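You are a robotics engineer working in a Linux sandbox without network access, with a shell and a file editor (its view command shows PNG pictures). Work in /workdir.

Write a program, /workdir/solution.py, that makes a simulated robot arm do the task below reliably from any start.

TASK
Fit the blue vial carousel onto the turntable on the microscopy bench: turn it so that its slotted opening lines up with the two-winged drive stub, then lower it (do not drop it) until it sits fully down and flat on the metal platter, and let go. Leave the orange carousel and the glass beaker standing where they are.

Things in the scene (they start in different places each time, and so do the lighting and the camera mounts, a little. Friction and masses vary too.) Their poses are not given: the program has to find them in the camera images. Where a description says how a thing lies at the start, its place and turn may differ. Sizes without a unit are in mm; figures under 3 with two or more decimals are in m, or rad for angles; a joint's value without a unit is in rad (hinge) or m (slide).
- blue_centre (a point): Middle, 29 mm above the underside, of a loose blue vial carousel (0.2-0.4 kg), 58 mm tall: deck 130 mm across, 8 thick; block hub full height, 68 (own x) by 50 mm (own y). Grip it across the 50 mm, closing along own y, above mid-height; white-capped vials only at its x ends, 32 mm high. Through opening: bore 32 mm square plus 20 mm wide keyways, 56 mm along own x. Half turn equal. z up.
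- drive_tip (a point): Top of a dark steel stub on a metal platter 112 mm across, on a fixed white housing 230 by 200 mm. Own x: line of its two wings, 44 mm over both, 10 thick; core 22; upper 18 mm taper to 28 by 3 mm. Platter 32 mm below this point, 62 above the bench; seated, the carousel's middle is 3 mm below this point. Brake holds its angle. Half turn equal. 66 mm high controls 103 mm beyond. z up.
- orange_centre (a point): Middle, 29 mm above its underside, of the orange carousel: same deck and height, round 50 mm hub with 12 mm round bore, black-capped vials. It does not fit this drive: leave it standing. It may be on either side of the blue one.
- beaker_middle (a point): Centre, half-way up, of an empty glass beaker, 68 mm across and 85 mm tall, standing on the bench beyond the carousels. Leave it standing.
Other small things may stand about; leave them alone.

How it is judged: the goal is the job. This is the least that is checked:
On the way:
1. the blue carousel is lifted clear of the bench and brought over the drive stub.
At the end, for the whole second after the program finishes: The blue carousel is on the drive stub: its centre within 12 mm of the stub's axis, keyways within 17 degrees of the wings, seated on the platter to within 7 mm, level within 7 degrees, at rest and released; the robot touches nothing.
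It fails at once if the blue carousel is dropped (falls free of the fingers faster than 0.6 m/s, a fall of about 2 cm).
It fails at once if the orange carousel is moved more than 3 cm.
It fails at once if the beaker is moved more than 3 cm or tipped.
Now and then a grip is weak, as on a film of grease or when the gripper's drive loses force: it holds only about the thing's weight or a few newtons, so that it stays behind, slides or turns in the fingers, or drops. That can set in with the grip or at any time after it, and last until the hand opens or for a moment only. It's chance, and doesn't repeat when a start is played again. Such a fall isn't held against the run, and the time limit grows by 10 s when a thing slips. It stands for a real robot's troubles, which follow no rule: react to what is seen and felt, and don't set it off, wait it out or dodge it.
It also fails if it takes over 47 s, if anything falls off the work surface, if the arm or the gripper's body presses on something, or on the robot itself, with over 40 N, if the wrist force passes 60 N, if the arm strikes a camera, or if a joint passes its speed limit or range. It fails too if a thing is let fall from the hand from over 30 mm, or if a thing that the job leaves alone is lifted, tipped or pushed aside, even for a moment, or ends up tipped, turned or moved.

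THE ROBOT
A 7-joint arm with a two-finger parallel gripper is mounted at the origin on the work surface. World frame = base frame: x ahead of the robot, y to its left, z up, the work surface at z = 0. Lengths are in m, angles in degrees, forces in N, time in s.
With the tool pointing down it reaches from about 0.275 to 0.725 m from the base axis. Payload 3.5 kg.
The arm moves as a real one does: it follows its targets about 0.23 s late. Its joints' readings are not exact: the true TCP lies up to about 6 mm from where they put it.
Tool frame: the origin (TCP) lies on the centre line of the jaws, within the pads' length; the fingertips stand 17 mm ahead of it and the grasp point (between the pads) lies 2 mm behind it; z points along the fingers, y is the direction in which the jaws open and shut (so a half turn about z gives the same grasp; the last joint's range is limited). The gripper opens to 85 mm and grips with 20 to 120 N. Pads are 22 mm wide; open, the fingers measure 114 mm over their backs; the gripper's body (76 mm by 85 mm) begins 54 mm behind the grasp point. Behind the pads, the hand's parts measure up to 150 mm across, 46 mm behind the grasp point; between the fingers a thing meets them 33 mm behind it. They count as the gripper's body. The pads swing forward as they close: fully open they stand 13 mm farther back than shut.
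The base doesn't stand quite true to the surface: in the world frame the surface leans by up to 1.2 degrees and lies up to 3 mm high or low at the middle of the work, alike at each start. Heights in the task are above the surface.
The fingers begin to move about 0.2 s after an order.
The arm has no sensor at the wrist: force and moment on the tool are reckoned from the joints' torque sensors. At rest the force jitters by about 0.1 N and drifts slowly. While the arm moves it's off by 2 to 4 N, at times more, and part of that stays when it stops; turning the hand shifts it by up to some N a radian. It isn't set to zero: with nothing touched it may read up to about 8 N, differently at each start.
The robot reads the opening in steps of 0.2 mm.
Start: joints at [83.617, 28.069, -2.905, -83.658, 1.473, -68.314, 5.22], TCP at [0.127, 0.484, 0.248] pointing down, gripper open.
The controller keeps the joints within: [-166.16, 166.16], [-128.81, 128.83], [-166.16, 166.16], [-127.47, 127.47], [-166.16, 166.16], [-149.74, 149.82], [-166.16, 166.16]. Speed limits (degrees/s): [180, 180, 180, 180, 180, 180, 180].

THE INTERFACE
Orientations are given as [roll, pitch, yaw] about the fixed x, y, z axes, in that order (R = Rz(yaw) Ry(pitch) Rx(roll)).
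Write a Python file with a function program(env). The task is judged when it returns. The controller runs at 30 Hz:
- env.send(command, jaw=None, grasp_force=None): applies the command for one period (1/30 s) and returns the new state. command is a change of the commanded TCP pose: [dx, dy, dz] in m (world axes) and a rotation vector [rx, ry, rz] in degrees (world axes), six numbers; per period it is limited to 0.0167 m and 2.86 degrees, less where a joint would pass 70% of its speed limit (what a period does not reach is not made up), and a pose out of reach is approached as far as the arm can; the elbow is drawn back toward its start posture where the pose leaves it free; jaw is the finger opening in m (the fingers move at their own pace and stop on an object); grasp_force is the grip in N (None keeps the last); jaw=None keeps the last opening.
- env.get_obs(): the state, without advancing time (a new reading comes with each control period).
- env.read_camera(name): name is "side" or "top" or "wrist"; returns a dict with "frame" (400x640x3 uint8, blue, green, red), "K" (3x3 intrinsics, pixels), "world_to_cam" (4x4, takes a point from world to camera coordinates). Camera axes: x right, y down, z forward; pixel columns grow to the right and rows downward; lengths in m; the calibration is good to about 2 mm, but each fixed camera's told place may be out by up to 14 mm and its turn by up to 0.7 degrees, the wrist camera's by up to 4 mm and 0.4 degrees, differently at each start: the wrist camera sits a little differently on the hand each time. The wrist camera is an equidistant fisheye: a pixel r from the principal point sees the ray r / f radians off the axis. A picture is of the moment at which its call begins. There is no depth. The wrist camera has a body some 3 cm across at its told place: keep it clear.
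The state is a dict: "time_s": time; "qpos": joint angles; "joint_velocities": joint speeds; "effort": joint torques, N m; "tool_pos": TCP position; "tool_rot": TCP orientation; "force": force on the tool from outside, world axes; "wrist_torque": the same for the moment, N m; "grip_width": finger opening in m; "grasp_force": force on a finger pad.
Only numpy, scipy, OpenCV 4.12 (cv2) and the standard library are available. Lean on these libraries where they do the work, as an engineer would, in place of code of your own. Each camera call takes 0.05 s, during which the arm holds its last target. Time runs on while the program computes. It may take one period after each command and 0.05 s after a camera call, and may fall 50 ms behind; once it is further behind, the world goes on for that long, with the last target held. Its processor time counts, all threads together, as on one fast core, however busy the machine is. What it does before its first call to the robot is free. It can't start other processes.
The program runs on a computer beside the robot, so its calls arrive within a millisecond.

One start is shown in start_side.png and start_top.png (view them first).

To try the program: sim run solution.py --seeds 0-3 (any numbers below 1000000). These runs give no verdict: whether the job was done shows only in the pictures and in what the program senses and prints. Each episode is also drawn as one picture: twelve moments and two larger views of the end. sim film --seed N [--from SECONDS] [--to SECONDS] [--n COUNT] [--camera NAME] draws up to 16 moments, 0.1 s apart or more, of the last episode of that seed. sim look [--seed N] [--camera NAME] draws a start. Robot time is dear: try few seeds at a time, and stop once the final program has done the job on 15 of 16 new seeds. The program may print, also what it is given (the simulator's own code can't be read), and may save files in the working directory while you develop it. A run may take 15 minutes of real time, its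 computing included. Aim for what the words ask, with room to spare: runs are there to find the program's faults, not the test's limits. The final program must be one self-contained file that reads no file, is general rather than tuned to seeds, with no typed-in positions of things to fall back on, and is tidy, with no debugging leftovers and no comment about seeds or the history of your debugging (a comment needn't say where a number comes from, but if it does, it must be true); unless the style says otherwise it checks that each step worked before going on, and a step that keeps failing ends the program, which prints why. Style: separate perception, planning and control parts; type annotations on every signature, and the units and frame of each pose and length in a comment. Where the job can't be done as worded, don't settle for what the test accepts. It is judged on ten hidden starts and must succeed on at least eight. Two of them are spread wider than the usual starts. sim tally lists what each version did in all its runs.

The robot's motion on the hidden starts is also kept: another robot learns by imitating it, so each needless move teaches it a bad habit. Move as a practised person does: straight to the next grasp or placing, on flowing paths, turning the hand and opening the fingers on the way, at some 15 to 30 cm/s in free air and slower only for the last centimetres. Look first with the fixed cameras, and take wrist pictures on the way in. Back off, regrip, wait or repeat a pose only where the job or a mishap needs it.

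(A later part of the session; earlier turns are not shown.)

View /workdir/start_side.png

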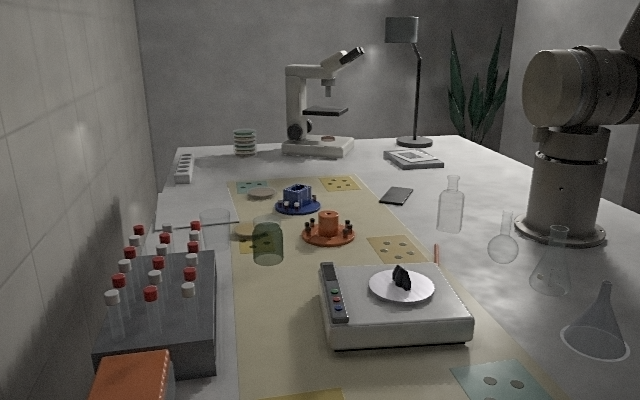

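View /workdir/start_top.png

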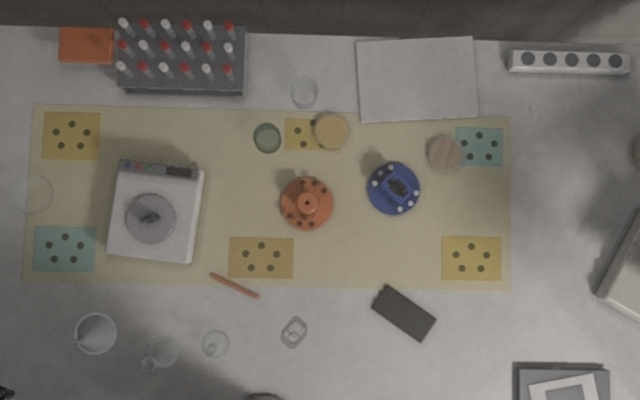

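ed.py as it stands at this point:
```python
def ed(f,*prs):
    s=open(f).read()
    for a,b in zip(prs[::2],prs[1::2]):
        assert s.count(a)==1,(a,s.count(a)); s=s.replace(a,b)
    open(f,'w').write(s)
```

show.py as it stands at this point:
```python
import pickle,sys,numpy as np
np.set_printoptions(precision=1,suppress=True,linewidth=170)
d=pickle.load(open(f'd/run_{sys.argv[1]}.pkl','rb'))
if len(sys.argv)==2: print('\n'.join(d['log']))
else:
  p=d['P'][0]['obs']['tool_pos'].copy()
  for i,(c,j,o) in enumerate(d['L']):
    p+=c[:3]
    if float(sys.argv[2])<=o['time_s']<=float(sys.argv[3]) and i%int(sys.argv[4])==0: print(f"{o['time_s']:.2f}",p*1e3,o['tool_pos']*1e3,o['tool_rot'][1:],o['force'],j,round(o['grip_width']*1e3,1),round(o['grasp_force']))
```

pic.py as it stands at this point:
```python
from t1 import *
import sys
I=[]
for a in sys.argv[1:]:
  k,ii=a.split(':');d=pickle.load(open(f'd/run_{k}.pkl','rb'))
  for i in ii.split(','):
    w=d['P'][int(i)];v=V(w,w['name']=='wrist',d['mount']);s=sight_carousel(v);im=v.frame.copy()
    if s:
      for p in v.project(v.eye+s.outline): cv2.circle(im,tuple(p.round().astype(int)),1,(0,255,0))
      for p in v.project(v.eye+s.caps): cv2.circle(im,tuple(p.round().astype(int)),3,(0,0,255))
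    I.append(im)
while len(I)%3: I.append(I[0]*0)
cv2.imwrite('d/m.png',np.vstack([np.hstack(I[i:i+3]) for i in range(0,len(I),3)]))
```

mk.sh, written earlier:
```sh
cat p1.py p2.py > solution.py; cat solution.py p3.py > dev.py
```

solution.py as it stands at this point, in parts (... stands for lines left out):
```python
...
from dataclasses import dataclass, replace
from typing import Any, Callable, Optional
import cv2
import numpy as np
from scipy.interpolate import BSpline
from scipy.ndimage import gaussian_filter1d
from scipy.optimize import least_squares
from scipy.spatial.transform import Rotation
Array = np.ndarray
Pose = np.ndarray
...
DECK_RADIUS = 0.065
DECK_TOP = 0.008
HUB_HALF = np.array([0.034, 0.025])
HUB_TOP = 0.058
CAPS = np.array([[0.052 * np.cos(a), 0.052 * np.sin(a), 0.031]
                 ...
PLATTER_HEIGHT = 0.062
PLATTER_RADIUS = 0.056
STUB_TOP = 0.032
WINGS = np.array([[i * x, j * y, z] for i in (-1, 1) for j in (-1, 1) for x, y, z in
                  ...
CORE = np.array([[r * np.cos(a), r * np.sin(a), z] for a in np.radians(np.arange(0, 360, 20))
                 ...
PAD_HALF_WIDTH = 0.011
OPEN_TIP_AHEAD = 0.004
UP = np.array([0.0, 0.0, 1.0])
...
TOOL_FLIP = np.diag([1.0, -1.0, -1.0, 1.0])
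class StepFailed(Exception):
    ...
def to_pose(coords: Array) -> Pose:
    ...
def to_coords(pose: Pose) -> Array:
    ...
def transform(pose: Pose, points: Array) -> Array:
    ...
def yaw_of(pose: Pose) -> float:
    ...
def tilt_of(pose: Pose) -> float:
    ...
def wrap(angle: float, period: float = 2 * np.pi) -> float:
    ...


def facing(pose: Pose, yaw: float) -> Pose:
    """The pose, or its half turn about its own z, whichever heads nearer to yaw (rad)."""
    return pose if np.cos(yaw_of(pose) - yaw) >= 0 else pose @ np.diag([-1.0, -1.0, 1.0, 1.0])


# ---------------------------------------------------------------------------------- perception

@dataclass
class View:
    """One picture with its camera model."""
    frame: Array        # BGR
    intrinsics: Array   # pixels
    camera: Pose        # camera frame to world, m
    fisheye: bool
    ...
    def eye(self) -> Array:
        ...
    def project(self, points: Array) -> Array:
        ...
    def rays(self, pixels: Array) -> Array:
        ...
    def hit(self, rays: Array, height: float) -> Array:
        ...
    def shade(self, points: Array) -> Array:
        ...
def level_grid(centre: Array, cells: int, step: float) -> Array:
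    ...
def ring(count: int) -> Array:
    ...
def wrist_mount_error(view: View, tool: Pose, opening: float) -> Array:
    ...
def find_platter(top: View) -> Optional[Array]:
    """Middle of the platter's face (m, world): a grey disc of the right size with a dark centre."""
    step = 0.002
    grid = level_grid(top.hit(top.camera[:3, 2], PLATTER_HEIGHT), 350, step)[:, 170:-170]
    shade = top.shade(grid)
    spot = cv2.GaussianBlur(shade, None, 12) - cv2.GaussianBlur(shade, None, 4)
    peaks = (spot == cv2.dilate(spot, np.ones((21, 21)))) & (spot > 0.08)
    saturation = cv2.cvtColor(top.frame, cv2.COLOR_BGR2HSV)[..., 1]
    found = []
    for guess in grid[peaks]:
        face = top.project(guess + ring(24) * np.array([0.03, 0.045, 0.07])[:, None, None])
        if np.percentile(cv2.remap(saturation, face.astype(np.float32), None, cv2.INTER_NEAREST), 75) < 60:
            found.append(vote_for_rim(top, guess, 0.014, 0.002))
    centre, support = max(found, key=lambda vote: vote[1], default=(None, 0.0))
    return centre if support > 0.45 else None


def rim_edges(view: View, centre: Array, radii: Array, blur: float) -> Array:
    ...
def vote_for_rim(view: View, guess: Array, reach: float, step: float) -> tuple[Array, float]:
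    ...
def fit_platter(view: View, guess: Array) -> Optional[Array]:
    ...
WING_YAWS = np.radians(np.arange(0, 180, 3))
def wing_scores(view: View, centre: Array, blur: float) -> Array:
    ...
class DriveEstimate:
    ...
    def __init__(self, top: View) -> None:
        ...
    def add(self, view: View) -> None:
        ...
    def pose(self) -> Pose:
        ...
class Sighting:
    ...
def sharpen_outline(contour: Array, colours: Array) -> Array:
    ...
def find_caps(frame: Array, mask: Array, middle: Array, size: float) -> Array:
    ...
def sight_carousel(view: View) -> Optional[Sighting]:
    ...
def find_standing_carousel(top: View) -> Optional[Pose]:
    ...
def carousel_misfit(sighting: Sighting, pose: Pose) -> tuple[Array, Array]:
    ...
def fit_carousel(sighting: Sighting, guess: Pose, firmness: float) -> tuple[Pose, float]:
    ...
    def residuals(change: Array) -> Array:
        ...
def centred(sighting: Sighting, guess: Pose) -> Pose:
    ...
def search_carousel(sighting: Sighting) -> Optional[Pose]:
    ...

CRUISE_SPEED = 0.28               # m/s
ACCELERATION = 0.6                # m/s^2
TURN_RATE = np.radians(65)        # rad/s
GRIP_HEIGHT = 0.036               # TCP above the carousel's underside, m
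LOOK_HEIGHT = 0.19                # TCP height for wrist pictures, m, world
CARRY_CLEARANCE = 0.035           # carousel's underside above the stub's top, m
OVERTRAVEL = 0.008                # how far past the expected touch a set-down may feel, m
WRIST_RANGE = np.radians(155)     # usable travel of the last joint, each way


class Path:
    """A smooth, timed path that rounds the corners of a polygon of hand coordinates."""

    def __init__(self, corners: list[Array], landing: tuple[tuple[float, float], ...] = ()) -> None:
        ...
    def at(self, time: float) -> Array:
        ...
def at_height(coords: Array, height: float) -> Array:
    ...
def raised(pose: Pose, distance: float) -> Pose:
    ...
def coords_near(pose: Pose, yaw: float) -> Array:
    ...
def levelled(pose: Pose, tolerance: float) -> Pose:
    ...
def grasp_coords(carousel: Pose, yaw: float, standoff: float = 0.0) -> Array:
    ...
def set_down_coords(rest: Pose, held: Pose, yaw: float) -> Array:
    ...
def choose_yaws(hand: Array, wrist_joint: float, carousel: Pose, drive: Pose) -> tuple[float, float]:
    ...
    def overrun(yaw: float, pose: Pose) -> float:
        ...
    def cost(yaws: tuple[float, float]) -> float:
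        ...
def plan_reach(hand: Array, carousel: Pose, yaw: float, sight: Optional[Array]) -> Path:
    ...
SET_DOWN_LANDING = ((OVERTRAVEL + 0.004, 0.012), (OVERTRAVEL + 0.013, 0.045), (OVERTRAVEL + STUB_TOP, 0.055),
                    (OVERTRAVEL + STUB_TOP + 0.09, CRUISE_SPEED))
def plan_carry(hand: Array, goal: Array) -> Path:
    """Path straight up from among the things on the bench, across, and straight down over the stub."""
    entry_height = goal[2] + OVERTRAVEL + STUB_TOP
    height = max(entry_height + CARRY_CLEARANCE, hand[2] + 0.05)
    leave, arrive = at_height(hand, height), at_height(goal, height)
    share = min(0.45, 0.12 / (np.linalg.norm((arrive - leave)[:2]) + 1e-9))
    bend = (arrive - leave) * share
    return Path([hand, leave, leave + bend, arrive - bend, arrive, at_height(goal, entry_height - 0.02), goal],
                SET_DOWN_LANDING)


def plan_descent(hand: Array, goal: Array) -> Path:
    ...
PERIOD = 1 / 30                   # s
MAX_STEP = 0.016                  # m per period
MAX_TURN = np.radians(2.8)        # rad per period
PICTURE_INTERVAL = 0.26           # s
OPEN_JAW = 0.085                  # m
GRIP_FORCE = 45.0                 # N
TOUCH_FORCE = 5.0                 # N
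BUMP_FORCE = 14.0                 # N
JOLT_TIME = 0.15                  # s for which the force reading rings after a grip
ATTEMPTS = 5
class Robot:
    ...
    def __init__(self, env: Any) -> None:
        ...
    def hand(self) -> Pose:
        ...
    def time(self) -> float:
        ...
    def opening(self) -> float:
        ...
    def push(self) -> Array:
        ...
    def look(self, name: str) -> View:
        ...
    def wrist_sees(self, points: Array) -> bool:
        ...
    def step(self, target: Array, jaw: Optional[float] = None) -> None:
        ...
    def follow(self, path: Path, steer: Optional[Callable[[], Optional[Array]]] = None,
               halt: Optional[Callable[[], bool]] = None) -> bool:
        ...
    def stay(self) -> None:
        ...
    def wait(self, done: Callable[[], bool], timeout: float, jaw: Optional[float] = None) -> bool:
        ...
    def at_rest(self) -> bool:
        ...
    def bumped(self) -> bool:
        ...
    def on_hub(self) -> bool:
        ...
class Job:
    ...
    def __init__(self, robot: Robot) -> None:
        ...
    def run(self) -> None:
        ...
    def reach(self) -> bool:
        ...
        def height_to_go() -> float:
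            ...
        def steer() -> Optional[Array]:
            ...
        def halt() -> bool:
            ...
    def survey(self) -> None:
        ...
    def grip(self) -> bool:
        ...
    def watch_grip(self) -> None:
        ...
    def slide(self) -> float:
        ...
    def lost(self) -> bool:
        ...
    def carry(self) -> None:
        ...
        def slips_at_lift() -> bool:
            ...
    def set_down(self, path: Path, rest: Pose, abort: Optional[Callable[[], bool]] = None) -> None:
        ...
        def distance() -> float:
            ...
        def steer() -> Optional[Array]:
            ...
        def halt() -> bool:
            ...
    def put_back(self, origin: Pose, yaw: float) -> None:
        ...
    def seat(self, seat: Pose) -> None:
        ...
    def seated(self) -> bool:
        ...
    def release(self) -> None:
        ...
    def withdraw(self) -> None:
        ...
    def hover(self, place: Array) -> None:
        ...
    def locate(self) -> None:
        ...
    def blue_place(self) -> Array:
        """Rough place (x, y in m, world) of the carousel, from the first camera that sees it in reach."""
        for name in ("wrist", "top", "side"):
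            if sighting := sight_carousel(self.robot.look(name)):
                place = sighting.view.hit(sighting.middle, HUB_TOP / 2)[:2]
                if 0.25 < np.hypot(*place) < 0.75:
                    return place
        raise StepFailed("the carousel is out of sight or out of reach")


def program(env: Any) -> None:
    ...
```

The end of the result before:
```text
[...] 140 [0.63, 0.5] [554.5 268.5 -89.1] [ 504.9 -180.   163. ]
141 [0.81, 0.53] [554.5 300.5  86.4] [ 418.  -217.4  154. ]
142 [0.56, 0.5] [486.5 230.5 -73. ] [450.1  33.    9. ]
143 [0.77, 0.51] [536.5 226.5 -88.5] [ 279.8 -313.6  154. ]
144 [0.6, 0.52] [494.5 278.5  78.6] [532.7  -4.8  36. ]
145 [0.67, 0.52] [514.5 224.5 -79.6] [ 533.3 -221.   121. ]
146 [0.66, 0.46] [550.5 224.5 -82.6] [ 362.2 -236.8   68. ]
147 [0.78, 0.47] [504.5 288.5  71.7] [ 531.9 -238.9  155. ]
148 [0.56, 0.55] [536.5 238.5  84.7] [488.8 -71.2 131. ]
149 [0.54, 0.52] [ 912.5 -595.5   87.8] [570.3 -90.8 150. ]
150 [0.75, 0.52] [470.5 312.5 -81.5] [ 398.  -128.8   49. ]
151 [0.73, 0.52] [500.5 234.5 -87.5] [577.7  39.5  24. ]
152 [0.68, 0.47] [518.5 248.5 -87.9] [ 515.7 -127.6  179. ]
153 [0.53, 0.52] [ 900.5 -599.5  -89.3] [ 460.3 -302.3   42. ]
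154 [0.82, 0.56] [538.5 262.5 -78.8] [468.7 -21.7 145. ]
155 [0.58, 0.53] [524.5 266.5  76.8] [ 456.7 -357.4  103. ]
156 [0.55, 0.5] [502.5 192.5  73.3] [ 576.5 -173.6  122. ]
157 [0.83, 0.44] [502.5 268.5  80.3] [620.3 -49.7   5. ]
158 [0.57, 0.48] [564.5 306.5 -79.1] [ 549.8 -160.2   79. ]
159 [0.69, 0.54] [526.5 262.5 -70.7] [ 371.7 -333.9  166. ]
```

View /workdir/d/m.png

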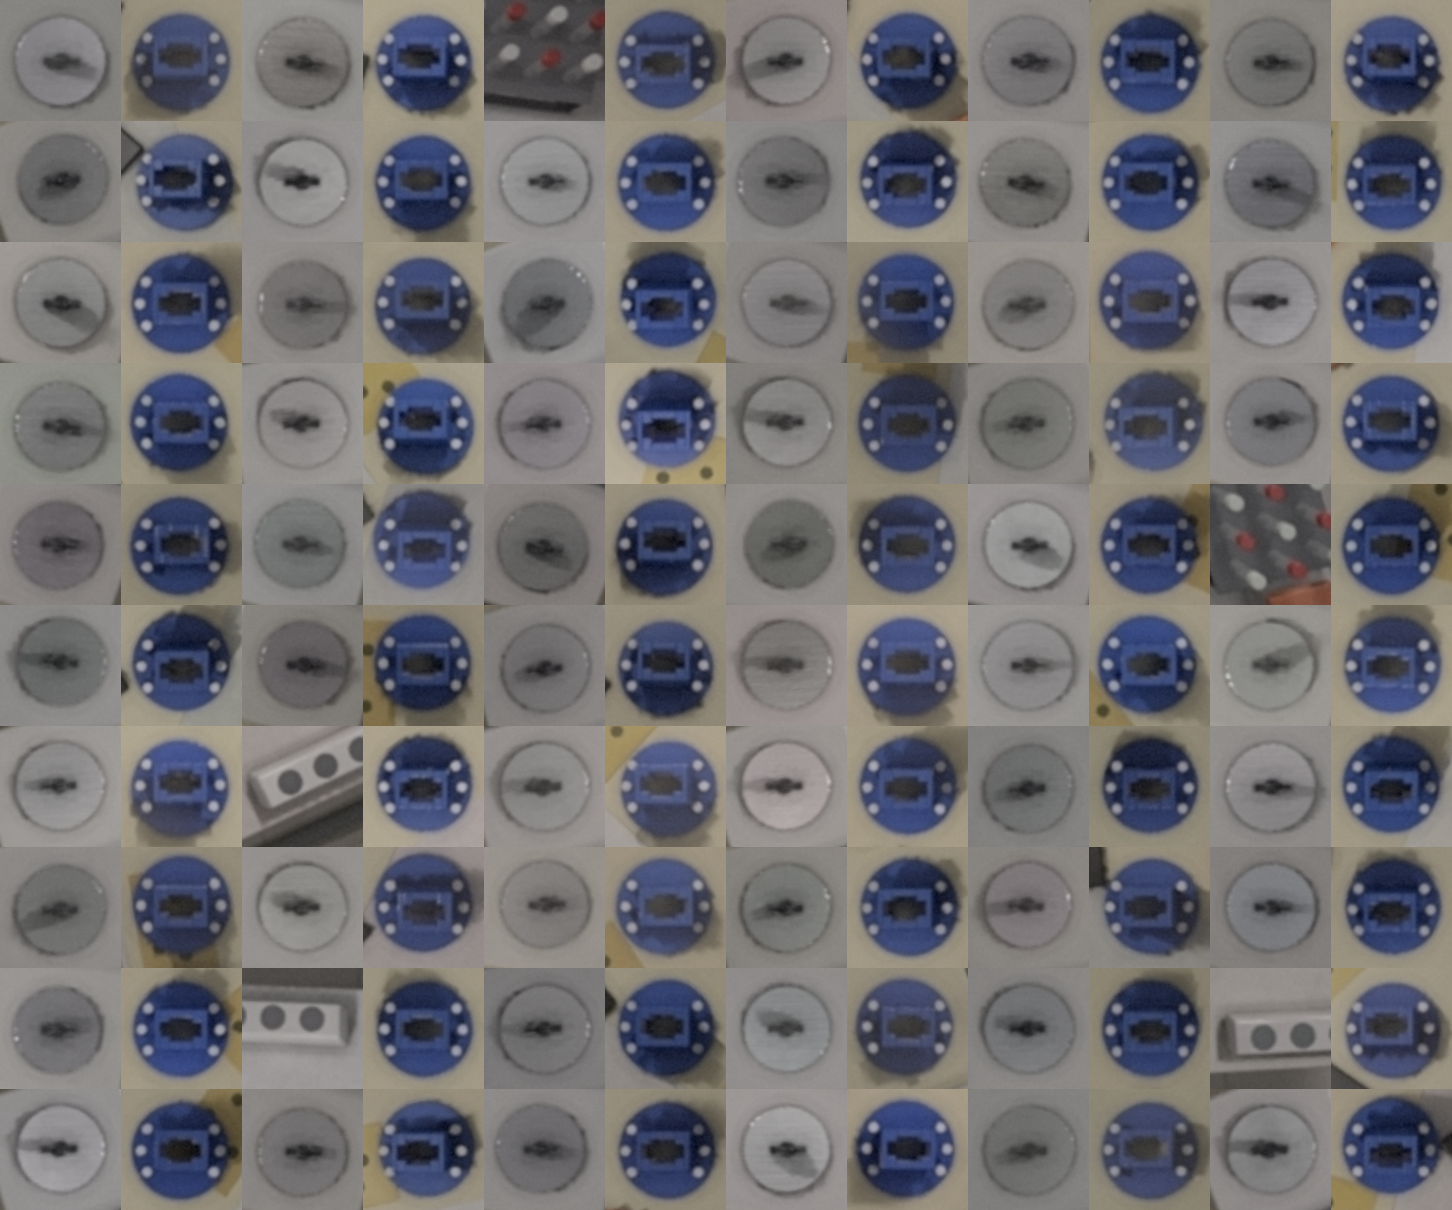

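```bash
cd /workdir; python3 - <<'E'
from ed import ed
ed('p1.py','''        if np.percentile(cv2.remap(saturation, face.astype(np.float32), None, cv2.INTER_NEAREST), 75) < 60:
            found.append(vote_for_rim(top, guess, 0.014, 0.002))
    centre, support = max(found, key=lambda vote: vote[1], default=(None, 0.0))
    return centre if support > 0.45 else None''','''        grey = np.median(cv2.remap(saturation, face.astype(np.float32), None, cv2.INTER_NEAREST)) < 70
        if grey and in_reach(guess):
            centre, support = vote_for_rim(top, guess, 0.016, 0.002)
            clutter = rim_edges(top, centre, np.arange(0.032, 0.048, 0.001), 0.0014).mean()
            middle, around = np.median(top.shade(centre + ring(24) * np.array([0.006, 0.04])[:, None, None]), 1)
            found.append((centre, (support - clutter) * np.clip((around - middle) / 0.4, 0, 1)))
    centre, score = max(found, key=lambda candidate: candidate[1], default=(None, 0.0))
    return centre if score > 0.12 else None''',"a grey disc of the right size with a dark centre","a smooth grey disc with a dark centre",
'''

# ---------------------------------------------------------------------------------- perception''','''

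def in_reach(point: Array) -> bool:
    """Whether a roughly known point (m, world) may be within the arm's reach."""
    return bool(0.24 < np.hypot(*point[:2]) < 0.77)


# ---------------------------------------------------------------------------------- perception''')
ed('p2.py',"if 0.25 < np.hypot(*place) < 0.75:","if in_reach(place):",
'''    bend = (arrive - leave) * share
    return Path([hand, leave, leave + bend, arrive - bend, arrive, at_height(goal, entry_height - 0.02), goal],
                SET_DOWN_LANDING)''','''    across = []
    for part in (share, 1 - share):
        point = leave + part * (arrive - leave)
        swing_radius = min(SWING_RADIUS, (1 - part) * np.hypot(*hand[:2]) + part * np.hypot(*goal[:2]) + 0.02)
        point[:2] *= max(1.0, swing_radius / np.hypot(*point[:2]))
        across.append(point)
    return Path([hand, leave, *across, arrive, at_height(goal, entry_height - 0.02), goal], SET_DOWN_LANDING)''',
"OVERTRAVEL = ","SWING_RADIUS = 0.46               # nearer the base than this, a carry arcs around it, m\nOVERTRAVEL = ")
E
sh mk.sh; sed 's/^    centre, score = max(found.*/&; print(np.round(sorted(c[1] for c in found)[::-1][:2],2),(centre*1e3).round()[:2],end=" | ")/' p1.py > q1.py; python3 -c "
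from q1 import *
import glob,pickle
w=pickle.load(open('d/run_55616.pkl','rb'))['P'][1]
for f in sorted(glob.glob('d/T_*')): find_platter(View(cv2.imread(f),w['K'],np.linalg.inv(w['world_to_cam']),False))
"
cat > reach.py <<'E'
from solution import *
E
cat solution.py > reach.py; cat >> reach.py <<'E'
def program(env):
    r=Robot(env);np.set_printoptions(precision=3,suppress=True)
    for p in ([.45,.2,.23,0,0,1],[.68,-.27,.21,0,0,2.1],[.70,-.28,.21,0,0,2.1],[.55,-.2,.21,0,0,2.1],[.3,-.3,.21,0,0,1.8]):
        r.follow(Path([r.command,np.array(p)]));r.wait(lambda:False,.4);print(p,to_coords(r.hand),r.state['qpos'].round())
E
sim run reach.py --seeds 0
```

```text
[0.65 0.18] [544. 268.] | [0.35 0.16] [570. 260.] | [0.38 0.15] [494. 240.] | [0.66 0.18] [508. 230.] | [0.45 0.14] [558. 274.] | [0.51 0.24] [540. 238.] | [0.39 0.17] [548. 228.] | [0.63 0.17] [546. 248.] | [0.59 0.13] [558. 244.] | [0.38 0.14] [494. 298.] | [0.38 0.14] [546. 264.] | [0.4 0.2] [504. 296.] | [0.56 0.19] [488. 282.] | [0.39 0.11] [502. 202.] | [0.34 0.13] [514. 220.] | [0.56 0.11] [522. 278.] | [0.41 0.14] [472. 280.] | [0.63 0.19] [530. 214.] | [0.38 0.11] [556. 316.] | [0.61 0.13] [532. 294.] | [0.56 0.17] [558. 206.] | [0.69 0.14] [522. 250.] | [0.47 0.18] [560. 238.] | [0.47 0.13] [510. 206.] | [0.38 0.12] [488. 228.] | [0.36 0.22] [552. 260.] | [0.42 0.17] [498. 308.] | [0.38 0.17] [464. 216.] | [0.65 0.14] [520. 262.] | [0.37 0.12] [510. 218.] | [0.36 0.21] [506. 202.] | [0.39 0.17] [526. 272.] | [0.5  0.09] [484. 268.] | [0.41 0.12] [542. 256.] | [0.59 0.12] [554. 276.] | [0.54 0.12] [510. 220.] | [0.61 0.19] [504. 216.] | [0.39 0.1 ] [526. 246.] | [0.65 0.16] [536. 290.] | [0.69 0.09] [494. 268.] | [0.47 0.14] [554. 268.] | [0.66 0.15] [554. 300.] | [0.41 0.12] [486. 230.] | [0.6  0.13] [536. 226.] | [0.49 0.1 ] [498. 282.] | [0.52 0.14] [514. 224.] | [0.53 0.13] [550. 224.] | [0.62 0.12] [504. 290.] | [0.4  0.15] [536. 238.] | [0.35 0.18] [480. 208.] | [0.62 0.14] [470. 312.] | [0.53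 0.16] [500. 234.] | [0.53 0.1 ] [518. 248.] | [0.38 0.15] [526. 266.] | [0.67 0.13] [538. 262.] | [0.44 0.11] [516. 268.] | [0.4  0.13] [502. 192.] | [0.64 0.14] [502. 268.] | [0.42 0.1 ] [564. 306.] | [0.55 0.18] [526. 262.] | seed 0: ran (10.65 s)
  peaks (forces smoothed over 0.04 s; joint_speed as a share of its limit): {'wrist_N': 0.91, 'joint_speed': 0.58}
  printed:
    [0.45, 0.2, 0.23, 0, 0, 1] [ 0.45   0.2    0.23  -0.001 -0.001  1.   ] [ 37.  31.  -9. -84.   5. -65. -31.]
    [0.68, -0.27, 0.21, 0, 0, 2.1] [ 0.679 -0.271  0.207  0.002 -0.005  2.097] [ -27.   61.   43.  -24.  -37. -101. -131.]
    [0.7, -0.28, 0.21, 0, 0, 2.1] [ 0.696 -0.279  0.21  -0.    -0.     2.097] [ -38.   63.   80.  -31.  -67. -108. -126.]
    [0.55, -0.2, 0.21, 0, 0, 2.1] [ 0.546 -0.198  0.21   0.002 -0.001  2.101] [ -36.   31.   35.  -85.  -18.  -69. -119.]
    [0.3, -0.3, 0.21, 0, 0, 1.8] [ 0.296 -0.297  0.209  0.    -0.003  1.801] [ -40.   19.    3. -105.   -1.  -56. -139.]
seed 0 drawn, picture: /workdir/pics/film_10_0.png
1 run
```

```bash
cd /workdir; sed -i 's/if score > 0.12/if score > 0.2/' p1.py; sh mk.sh
cat dev.py > fA.py; cat >> fA.py <<'E'
_c=Job.carry
def c(s):
    if not hasattr(s,'f'): s.f=1; s.drive.centre=s.drive.centre+[.007,.004,0]
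    _c(s)
Job.carry=c
E
for v in B C; do cat dev.py > f$v.py; cat >> f$v.py <<E
_c=Job.carry
def c(s):
    if hasattr(s,'f'): return _c(s)
    s.f=1;r=s.robot;s.held=raised(np.eye(4),-GRIP_HEIGHT);g=r.command.copy()
    if '$v'=='B':
        g[:3]=s.drive.centre+[-.02,-.042,STUB_TOP+GRIP_HEIGHT+.004];g[5]=0.2
        r.follow(Path([r.command,at_height(r.command,.2)]));r.follow(Path([r.command,at_height(g,.2),g],((.01,.02),(.05,.2))))
    r.wait(lambda:False,.4);r.wait(lambda:False,1,jaw=.085)
    u=at_height(g,.2 if '$v'=='B' else .166);r.follow(Path([g,u]));r.follow(Path([u,u+([0,.03,0,0,0,.5] if '$v'=='B' else [0,.15,0,0,0,.5])]));s.carousel=r.hand@s.held
Job.carry=c
E
done; sim run fA.py --seeds 5; sim run fB.py --seeds 6; sim run fC.py --seeds 8
```

```text
seed 5: ran (11.66 s, 0.07 s of it while the program computed)
  peaks (forces smoothed over 0.04 s; joint_speed as a share of its limit): {'wrist_N': 14.28, 'joint_speed': 0.44}
  printed:
    The carousel is not down yet: easing it over the stub.
    The blue carousel is seated on the turntable.
    id 3425  reach@0.0 ddddcccc grip@4.3  carry@4.8 ccccccccccccc seat@8.1 cc release@9.1  withdraw@9.5  locate@10.3 c withdraw@10.3 
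    drive [556.7 263.5  64.4   0.    0.   68.1] rel [  -1.1    2.6    1.4    0.8    0.8 -179.5]
seed 5 drawn, picture: /workdir/pics/film_11_5.png
1 run
seed 6: ran (19.21 s, 0.12 s of it while the program computed)
  peaks (forces smoothed over 0.04 s; joint_speed as a share of its limit): {'wrist_N': 15.78, 'joint_speed': 0.26}
  printed:
    The blue carousel is seated on the turntable.
    id 4079  reach@0.0 dddcccc grip@3.5  carry@4.0  release@10.0  locate@10.1 XX hover@10.2 c reach@11.6 ccccc grip@13.1  carry@13.6 ccccccccccc seat@16.7  release@16.7  withdraw@17.1  locate@17.8 c withdraw@17.8 
    drive [492.7 265.6  63.4   0.    0.  -86.6] rel [   0.3    2.1    2.1   -0.8   -1.  -179.8]
seed 6 drawn, picture: /workdir/pics/film_12_6.png
1 run
seed 8: ran (16.16 s, 0.16 s of it while the program computed)
  peaks (forces smoothed over 0.04 s; joint_speed as a share of its limit): {'wrist_N': 24.65, 'joint_speed': 0.22}
  printed:
    The blue carousel is seated on the turntable.
    id 71912  reach@0.0 ddddcccc grip@3.8  carry@4.2  release@7.6  locate@7.7 Xc reach@7.9 ccc grip@9.6  carry@10.1 ccccccccccc seat@13.6  release@13.6  withdraw@14.0  locate@14.8 c withdraw@14.8 
    drive [511.7 276.   65.8   0.    0.  -69. ] rel [   0.6    1.9    0.4   -1.3   -0.8 -179.6]
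seed 8 drawn, picture: /workdir/pics/film_13_8.png
1 run
```

View /workdir/pics/film_12_6.png

```bash
cd /workdir; python3 show.py 4079 | sed -n 10,45p; python3 show.py 3425 7.7 9.2 2; python3 show.py 71912 | sed -n 11,24p;  python3 show.py 71912 13.2 13.8 1; python3 pic.py 4079:9,10,11,12,15,17; sim tally
```

View /workdir/d/m.png

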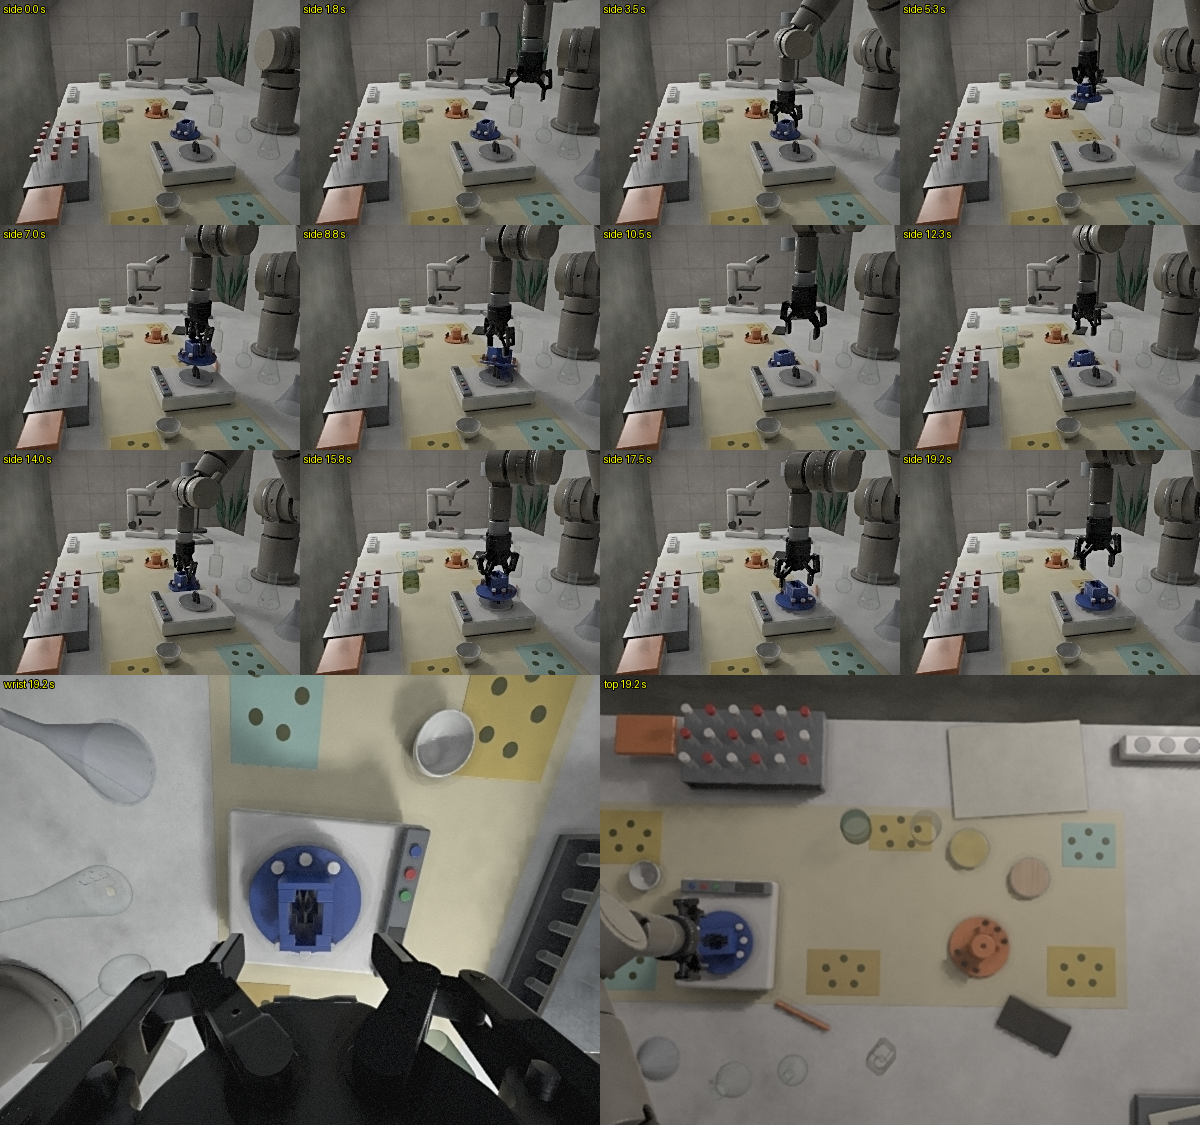

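```text
3.98 carry
10.04 release
10.07 locate
10.07 #9 C [538.4 316.1 255.6  -3.8  -5.3 -78.8] q0.00 caps3 hand [  92.8   22.4   56.3   -3.8   -5.2 -112.1]
10.22 #10 C [457.   48.9  -2.9  -0.   -0.5  15.8] q0.00 caps1 hand [-137.  -149.5 -202.7    0.    -0.5  -22.1]
10.22 hover
11.59 #12 C [458.9  51.2   0.    0.1  -1.   15.6] q1.33 caps5 hand [ -16.5  -31.6 -210.8    0.2   -0.9  -24.5]
11.59 reach
11.59 #13 C [458.9  51.1  -0.4  -0.   -0.8  15.7] q1.24 caps4 hand [ -16.1  -31.4 -211.1    0.1   -0.7  -24.3]
11.86 #14 C [458.8  51.1  -0.4  -0.1  -0.9  15.3] q1.32 caps5 hand [ -16.   -29.6 -210.3   -0.1   -0.6  -24. ]
12.14 #15 C [458.9  51.2   0.    0.3  -0.8  15.5] q1.41 caps5 hand [  -7.6  -18.5 -183.     0.3   -0.6  -13.9]
12.43 #16 C [458.9  51.1   0.8   0.4  -1.2  15.6] q1.22 caps4 hand [  -2.1   -2.1 -122.5    0.5   -1.2   -1.9]
12.71 #17 C [458.8  50.8   0.9   0.7  -0.7  15.9] q1.30 caps4 hand [ -1.3   1.6 -77.2   0.8  -0.8   0.4]
13.06 grip
13.56 carry
13.56 #18 C [459.2  50.8   1.    0.3  -0.5  15.9] q1.09 caps3 hand [ -1.4   0.4 -37.    0.4  -0.3   0.1]
13.84 #19 C [456.8  50.7   1.4   0.4   0.2  15.8] q1.11 caps3 hand [ -1.4   0.4 -37.1   0.5  -0.   -0. ]
14.12 #20 C [456.7  51.8  37.2   1.3  -0.3  16.8] q1.12 caps3 hand [ -1.5   0.2 -37.    1.3  -0.6   0.3]
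14.41 #21 C [460.8  67.5 102.1   0.9  -0.8  23. ] q1.12 caps3 hand [ -1.5   0.3 -37.3   1.   -0.9   0.3]
14.69 #22 C [467.7 110.  127.8   0.4  -0.7  38.3] q1.31 caps4 hand [ -1.5   0.4 -37.4   0.5  -0.7   0.2]
14.97 #23 C [476.3 159.6 131.4   0.2  -0.1  56.5] q1.29 caps4 hand [ -1.5   0.3 -37.4   0.4  -0.1   0.3]
15.26 #24 C [485.1 210.2 131.1   0.2   0.4  74.3] q1.12 caps3 hand [ -1.6   0.4 -37.5   0.4   0.3  -0.3]
15.54 #25 C [491.4 252.6 118.8   0.7  -0.3  89.3] q1.15 caps3 hand [ -1.6   0.3 -37.2   0.8  -0.4  -0. ]
15.82 #26 C [493.2 264.7  97.7   0.4   0.1  92.9] q1.15 caps3 hand [ -1.5   0.4 -37.4   0.5   0.1  -0.3]
16.11 #27 C [494.5 265.5  82.7   0.4   0.1  93. ] q1.24 caps4 hand [ -1.5   0.4 -37.4   0.6   0.1  -0.4]
16.73 #28 C [493.6 264.8  66.7   0.2  -0.3  94.1] q1.14 caps3 hand [ -1.6   0.4 -37.2   0.3  -0.3   0.3]
16.73 seat
16.73 release
17.07 withdraw
17.81 locate
17.81 #29 C [494.8 265.5  65.4  -0.8  -1.   93.6] q1.27 caps3 hand [  -1.6    0.7 -103.    -0.6   -0.9   -0.2]
17.81 withdraw
7.76 [555.9 263.4 116.6] [556.4 263.2 129.2] [  -0. -112.] [  1.9 -11.2  -3.5] None 49.6 47
7.83 [555.9 263.4 113.6] [556.7 263.2 125.9] [   0.  -112.1] [  0.3 -10.   -3. ] None 49.6 47
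7.89 [555.9 263.4 110.9] [556.2 263.5 122.2] [  -0.  -112.2] [-1.7 -9.3 -1.7] None 49.6 47
8.01 [555.9 263.4 107.5] [555.2 263.4 116. ] [  -0.1 -112.2] [-5.  -9.9  2.2] None 49.6 47
8.07 [555.8 263.4 114.7] [554.7 262.9 113.3] [  -0.2 -112.3] [-5.9 -9.8  0.2] None 49.6 47
8.19 [552.9 263.8 116.9] [554.5 262.7 109.8] [  -0.3 -112.1] [-4.2 -8.7 -0.9] None 49.6 47
8.26 [551.9 263.9 117.7] [554.4 262.7 109.9] [  -0.3 -112. ] [-2.4 -9.  -5. ] None 49.6 47
8.32 [551.9 263.9 117.4] [554.2 262.7 111.7] [  -0.2 -111.9] [ 0.4 -9.1 -4.3] None 49.6 47
8.39 [551.9 263.9 114.9] [554.1 262.8 114.4] [  -0.2 -111.8] [  2.4 -10.4  -4.5] None 49.6 47
8.46 [551.9 263.9 111.9] [554.3 263.  116.3] [  -0.  -111.7] [ 3.  -9.7 -4.5] None 49.6 48
8.53 [551.9 263.9 109.5] [554.3 263.2 116.5] [   0.  -111.7] [  3.8 -10.1  -3.9] None 49.6 48
8.64 [551.9 263.9 106.5] [553.3 263.1 112.9] [  -0.  -111.7] [  3.8 -10.5  -3.6] None 49.6 48
8.71 [551.9 263.9 105.3] [552.9 263.2 111. ] [  -0.  -111.6] [  3.4 -11.1  -3.1] None 49.6 48
8.78 [551.9 263.8 104.4] [553.  263.2 109.8] [  -0.  -111.6] [  2.2 -11.6  -2.4] None 49.6 48
8.84 [551.9 263.8 103.6] [553.3 263.  108.4] [  -0.  -111.7] [  2.3 -12.1  -1.9] None 49.6 48
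8.91 [551.9 263.8 102.8] [553.2 263.1 106.9] [  -0.  -111.7] [  2.1 -13.   -2.8] None 49.6 48
8.97 [551.9 263.8 102. ] [553.  263.1 105.5] [  -0.  -111.6] [  2.3 -12.8  -2.6] None 49.6 48
9.04 [551.8 263.8 101.2] [552.8 263.1 104.1] [  -0.1 -111.6] [  1.8 -12.2  -2.6] None 49.6 48
9.11 [551.8 263.8 100.4] [552.8 263.  103.3] [  -0.1 -111.6] [ -0.7 -12.7   7.8] None 49.6 48
4.25 carry
7.62 release
7.65 locate
7.65 #10 C [473.4 104.9 131.2   8.6 -17.5  97.4] q0.00 caps4 hand [ 26.7  14.  -34.5   8.6 -17.5   6.2]
7.91 #11 C [491.1 -62.3   2.4  -2.9   2.8  65.2] q1.17 caps3 hand [-149.6    5.8 -164.4   -2.7    2.9  -27.8]
7.91 reach
8.46 #12 C [490.4 -62.8  -1.2  -3.5  -0.   63.8] q1.07 caps3 hand [-116.6   -5.9 -163.8   -3.3    0.1  -22.9]
8.74 #13 C [490.8 -62.9  -0.9  -0.8  -1.2  64. ] q1.28 caps3 hand [ -48.8  -13.  -151.8   -0.7   -1.1  -10.2]
9.03 #14 C [490.7 -61.8  -0.7  -0.8  -1.2  64.3] q1.25 caps3 hand [  -3.5    2.1 -111.7   -0.6   -1.2   -0.8]
9.61 grip
10.11 carry
10.11 #15 C [492.9 -63.    0.6  -0.7  -0.5  63.8] q1.29 caps3 hand [ -0.9  -0.6 -35.9  -0.5  -0.3  -0.4]
10.39 #16 C [490.6 -62.9   1.   -0.6  -0.7  64. ] q1.25 caps3 hand [ -0.9  -0.6 -36.1  -0.7  -0.7  -0.2]
10.68 #17 C [489.6 -61.   36.3  -1.   -1.1  64.1] q1.29 caps3 hand [ -0.9  -0.5 -36.   -1.2  -1.1  -0.4]
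13.21 [510.9 276.8 104.5] [512.  276.4 108.1] [ -0.  111.4] [4.2 0.  0.4] None 49.5 48
13.24 [510.9 276.8 104.1] [512.  276.4 107.6] [ -0.  111.3] [ 4.3 -0.5  0.5] None 49.5 48
13.28 [510.9 276.8 103.7] [512.  276.4 107. ] [ -0.  111.3] [ 4.5 -0.6  0.3] None 49.5 48
13.31 [510.9 276.8 103.3] [511.9 276.4 106.5] [ -0.  111.3] [ 4.5 -0.4  0.6] None 49.5 48
13.34 [510.9 276.8 102.9] [511.9 276.4 106. ] [ -0.  111.3] [ 4.7 -0.7  0.8] None 49.5 48
13.38 [510.9 276.8 102.5] [511.8 276.4 105.6] [ -0.  111.3] [ 4.7 -1.2  1. ] None 49.5 48
13.41 [510.9 276.8 102.1] [511.8 276.3 105.1] [ -0.  111.3] [ 4.5 -1.   0.9] None 49.5 48
13.44 [510.9 276.8 101.7] [511.7 276.3 104.6] [ -0.  111.3] [ 4.7 -0.8  1.1] None 49.5 48
13.47 [510.9 276.8 101.3] [511.6 276.3 104.2] [ -0.  111.3] [ 4.7 -1.1  1.1] None 49.5 48
13.51 [510.9 276.8 100.9] [511.6 276.2 103.7] [ -0.  111.3] [ 4.6 -1.3  1.4] None 49.5 48
13.54 [510.9 276.8 100.5] [511.5 276.2 103.2] [ -0.  111.3] [ 4.4 -1.5  1.3] None 49.5 48
13.57 [510.9 276.8 100.1] [511.5 276.2 102.9] [  0.  111.3] [ 2.  -0.9 10.4] None 49.5 49
13.61 [510.9 276.8  99.7] [511.8 276.2 102.9] [  0.  111.3] [ 3.3 -0.7  7.9] None 49.5 48
13.64 [510.9 276.8 102.9] [511.9 276.2 102.8] [  0.  111.3] [ 1.2 -0.5 15.5] None 49.6 49
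13.72 [510.9 276.8 102.9] [512.2 276.2 102.7] [  0.  111.3] [ 0.2 -0.4 18.3] 0.085 49.6 50
13.76 [510.9 276.8 102.9] [512.2 276.2 102.8] [  0.  111.3] [ 1.2 -0.6 14.7] None 49.6 49
13.79 [510.9 276.8 102.9] [512.3 276.2 102.8] [  0.  111.3] [ 1.5 -0.5 12.7] None 49.5 49
version 1, grab.py: 1 runs, on seeds 0; peak wrist force 0 N, highest fall 0 mm, largest shift of a thing to be left alone 0 mm
version 2, fly.py: 2 runs, on seeds 0-1; peak wrist force 1 N, highest fall 0 mm, largest shift of a thing to be left alone 0 mm
version 3, dev.py: 1 runs, on seeds 0; peak wrist force 18 N, highest fall 0 mm, largest shift of a thing to be left alone 0 mm
version 4, dev.py: 1 runs, on seeds 0; peak wrist force 16 N, highest fall 0 mm, largest shift of a thing to be left alone 0 mm
version 5, dev.py: 4 runs, on seeds 1-4; peak wrist force 19 N, highest fall 0 mm, largest shift of a thing to be left alone 0 mm
version 6, reach.py: 1 runs, on seeds 0; peak wrist force 1 N, highest fall 0 mm, largest shift of a thing to be left alone 0 mm
version 7, fA.py: 1 runs, on seeds 5; peak wrist force 14 N, highest fall 0 mm, largest shift of a thing to be left alone 0 mm
version 8, fB.py: 1 runs, on seeds 6; peak wrist force 16 N, highest fall 8 mm, largest shift of a thing to be left alone 0 mm
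version 9, fC.py: 1 runs, on seeds 8; peak wrist force 25 N, highest fall 0 mm, largest shift of a thing to be left alone 0 mm
The program as it stands hasn't run.
```

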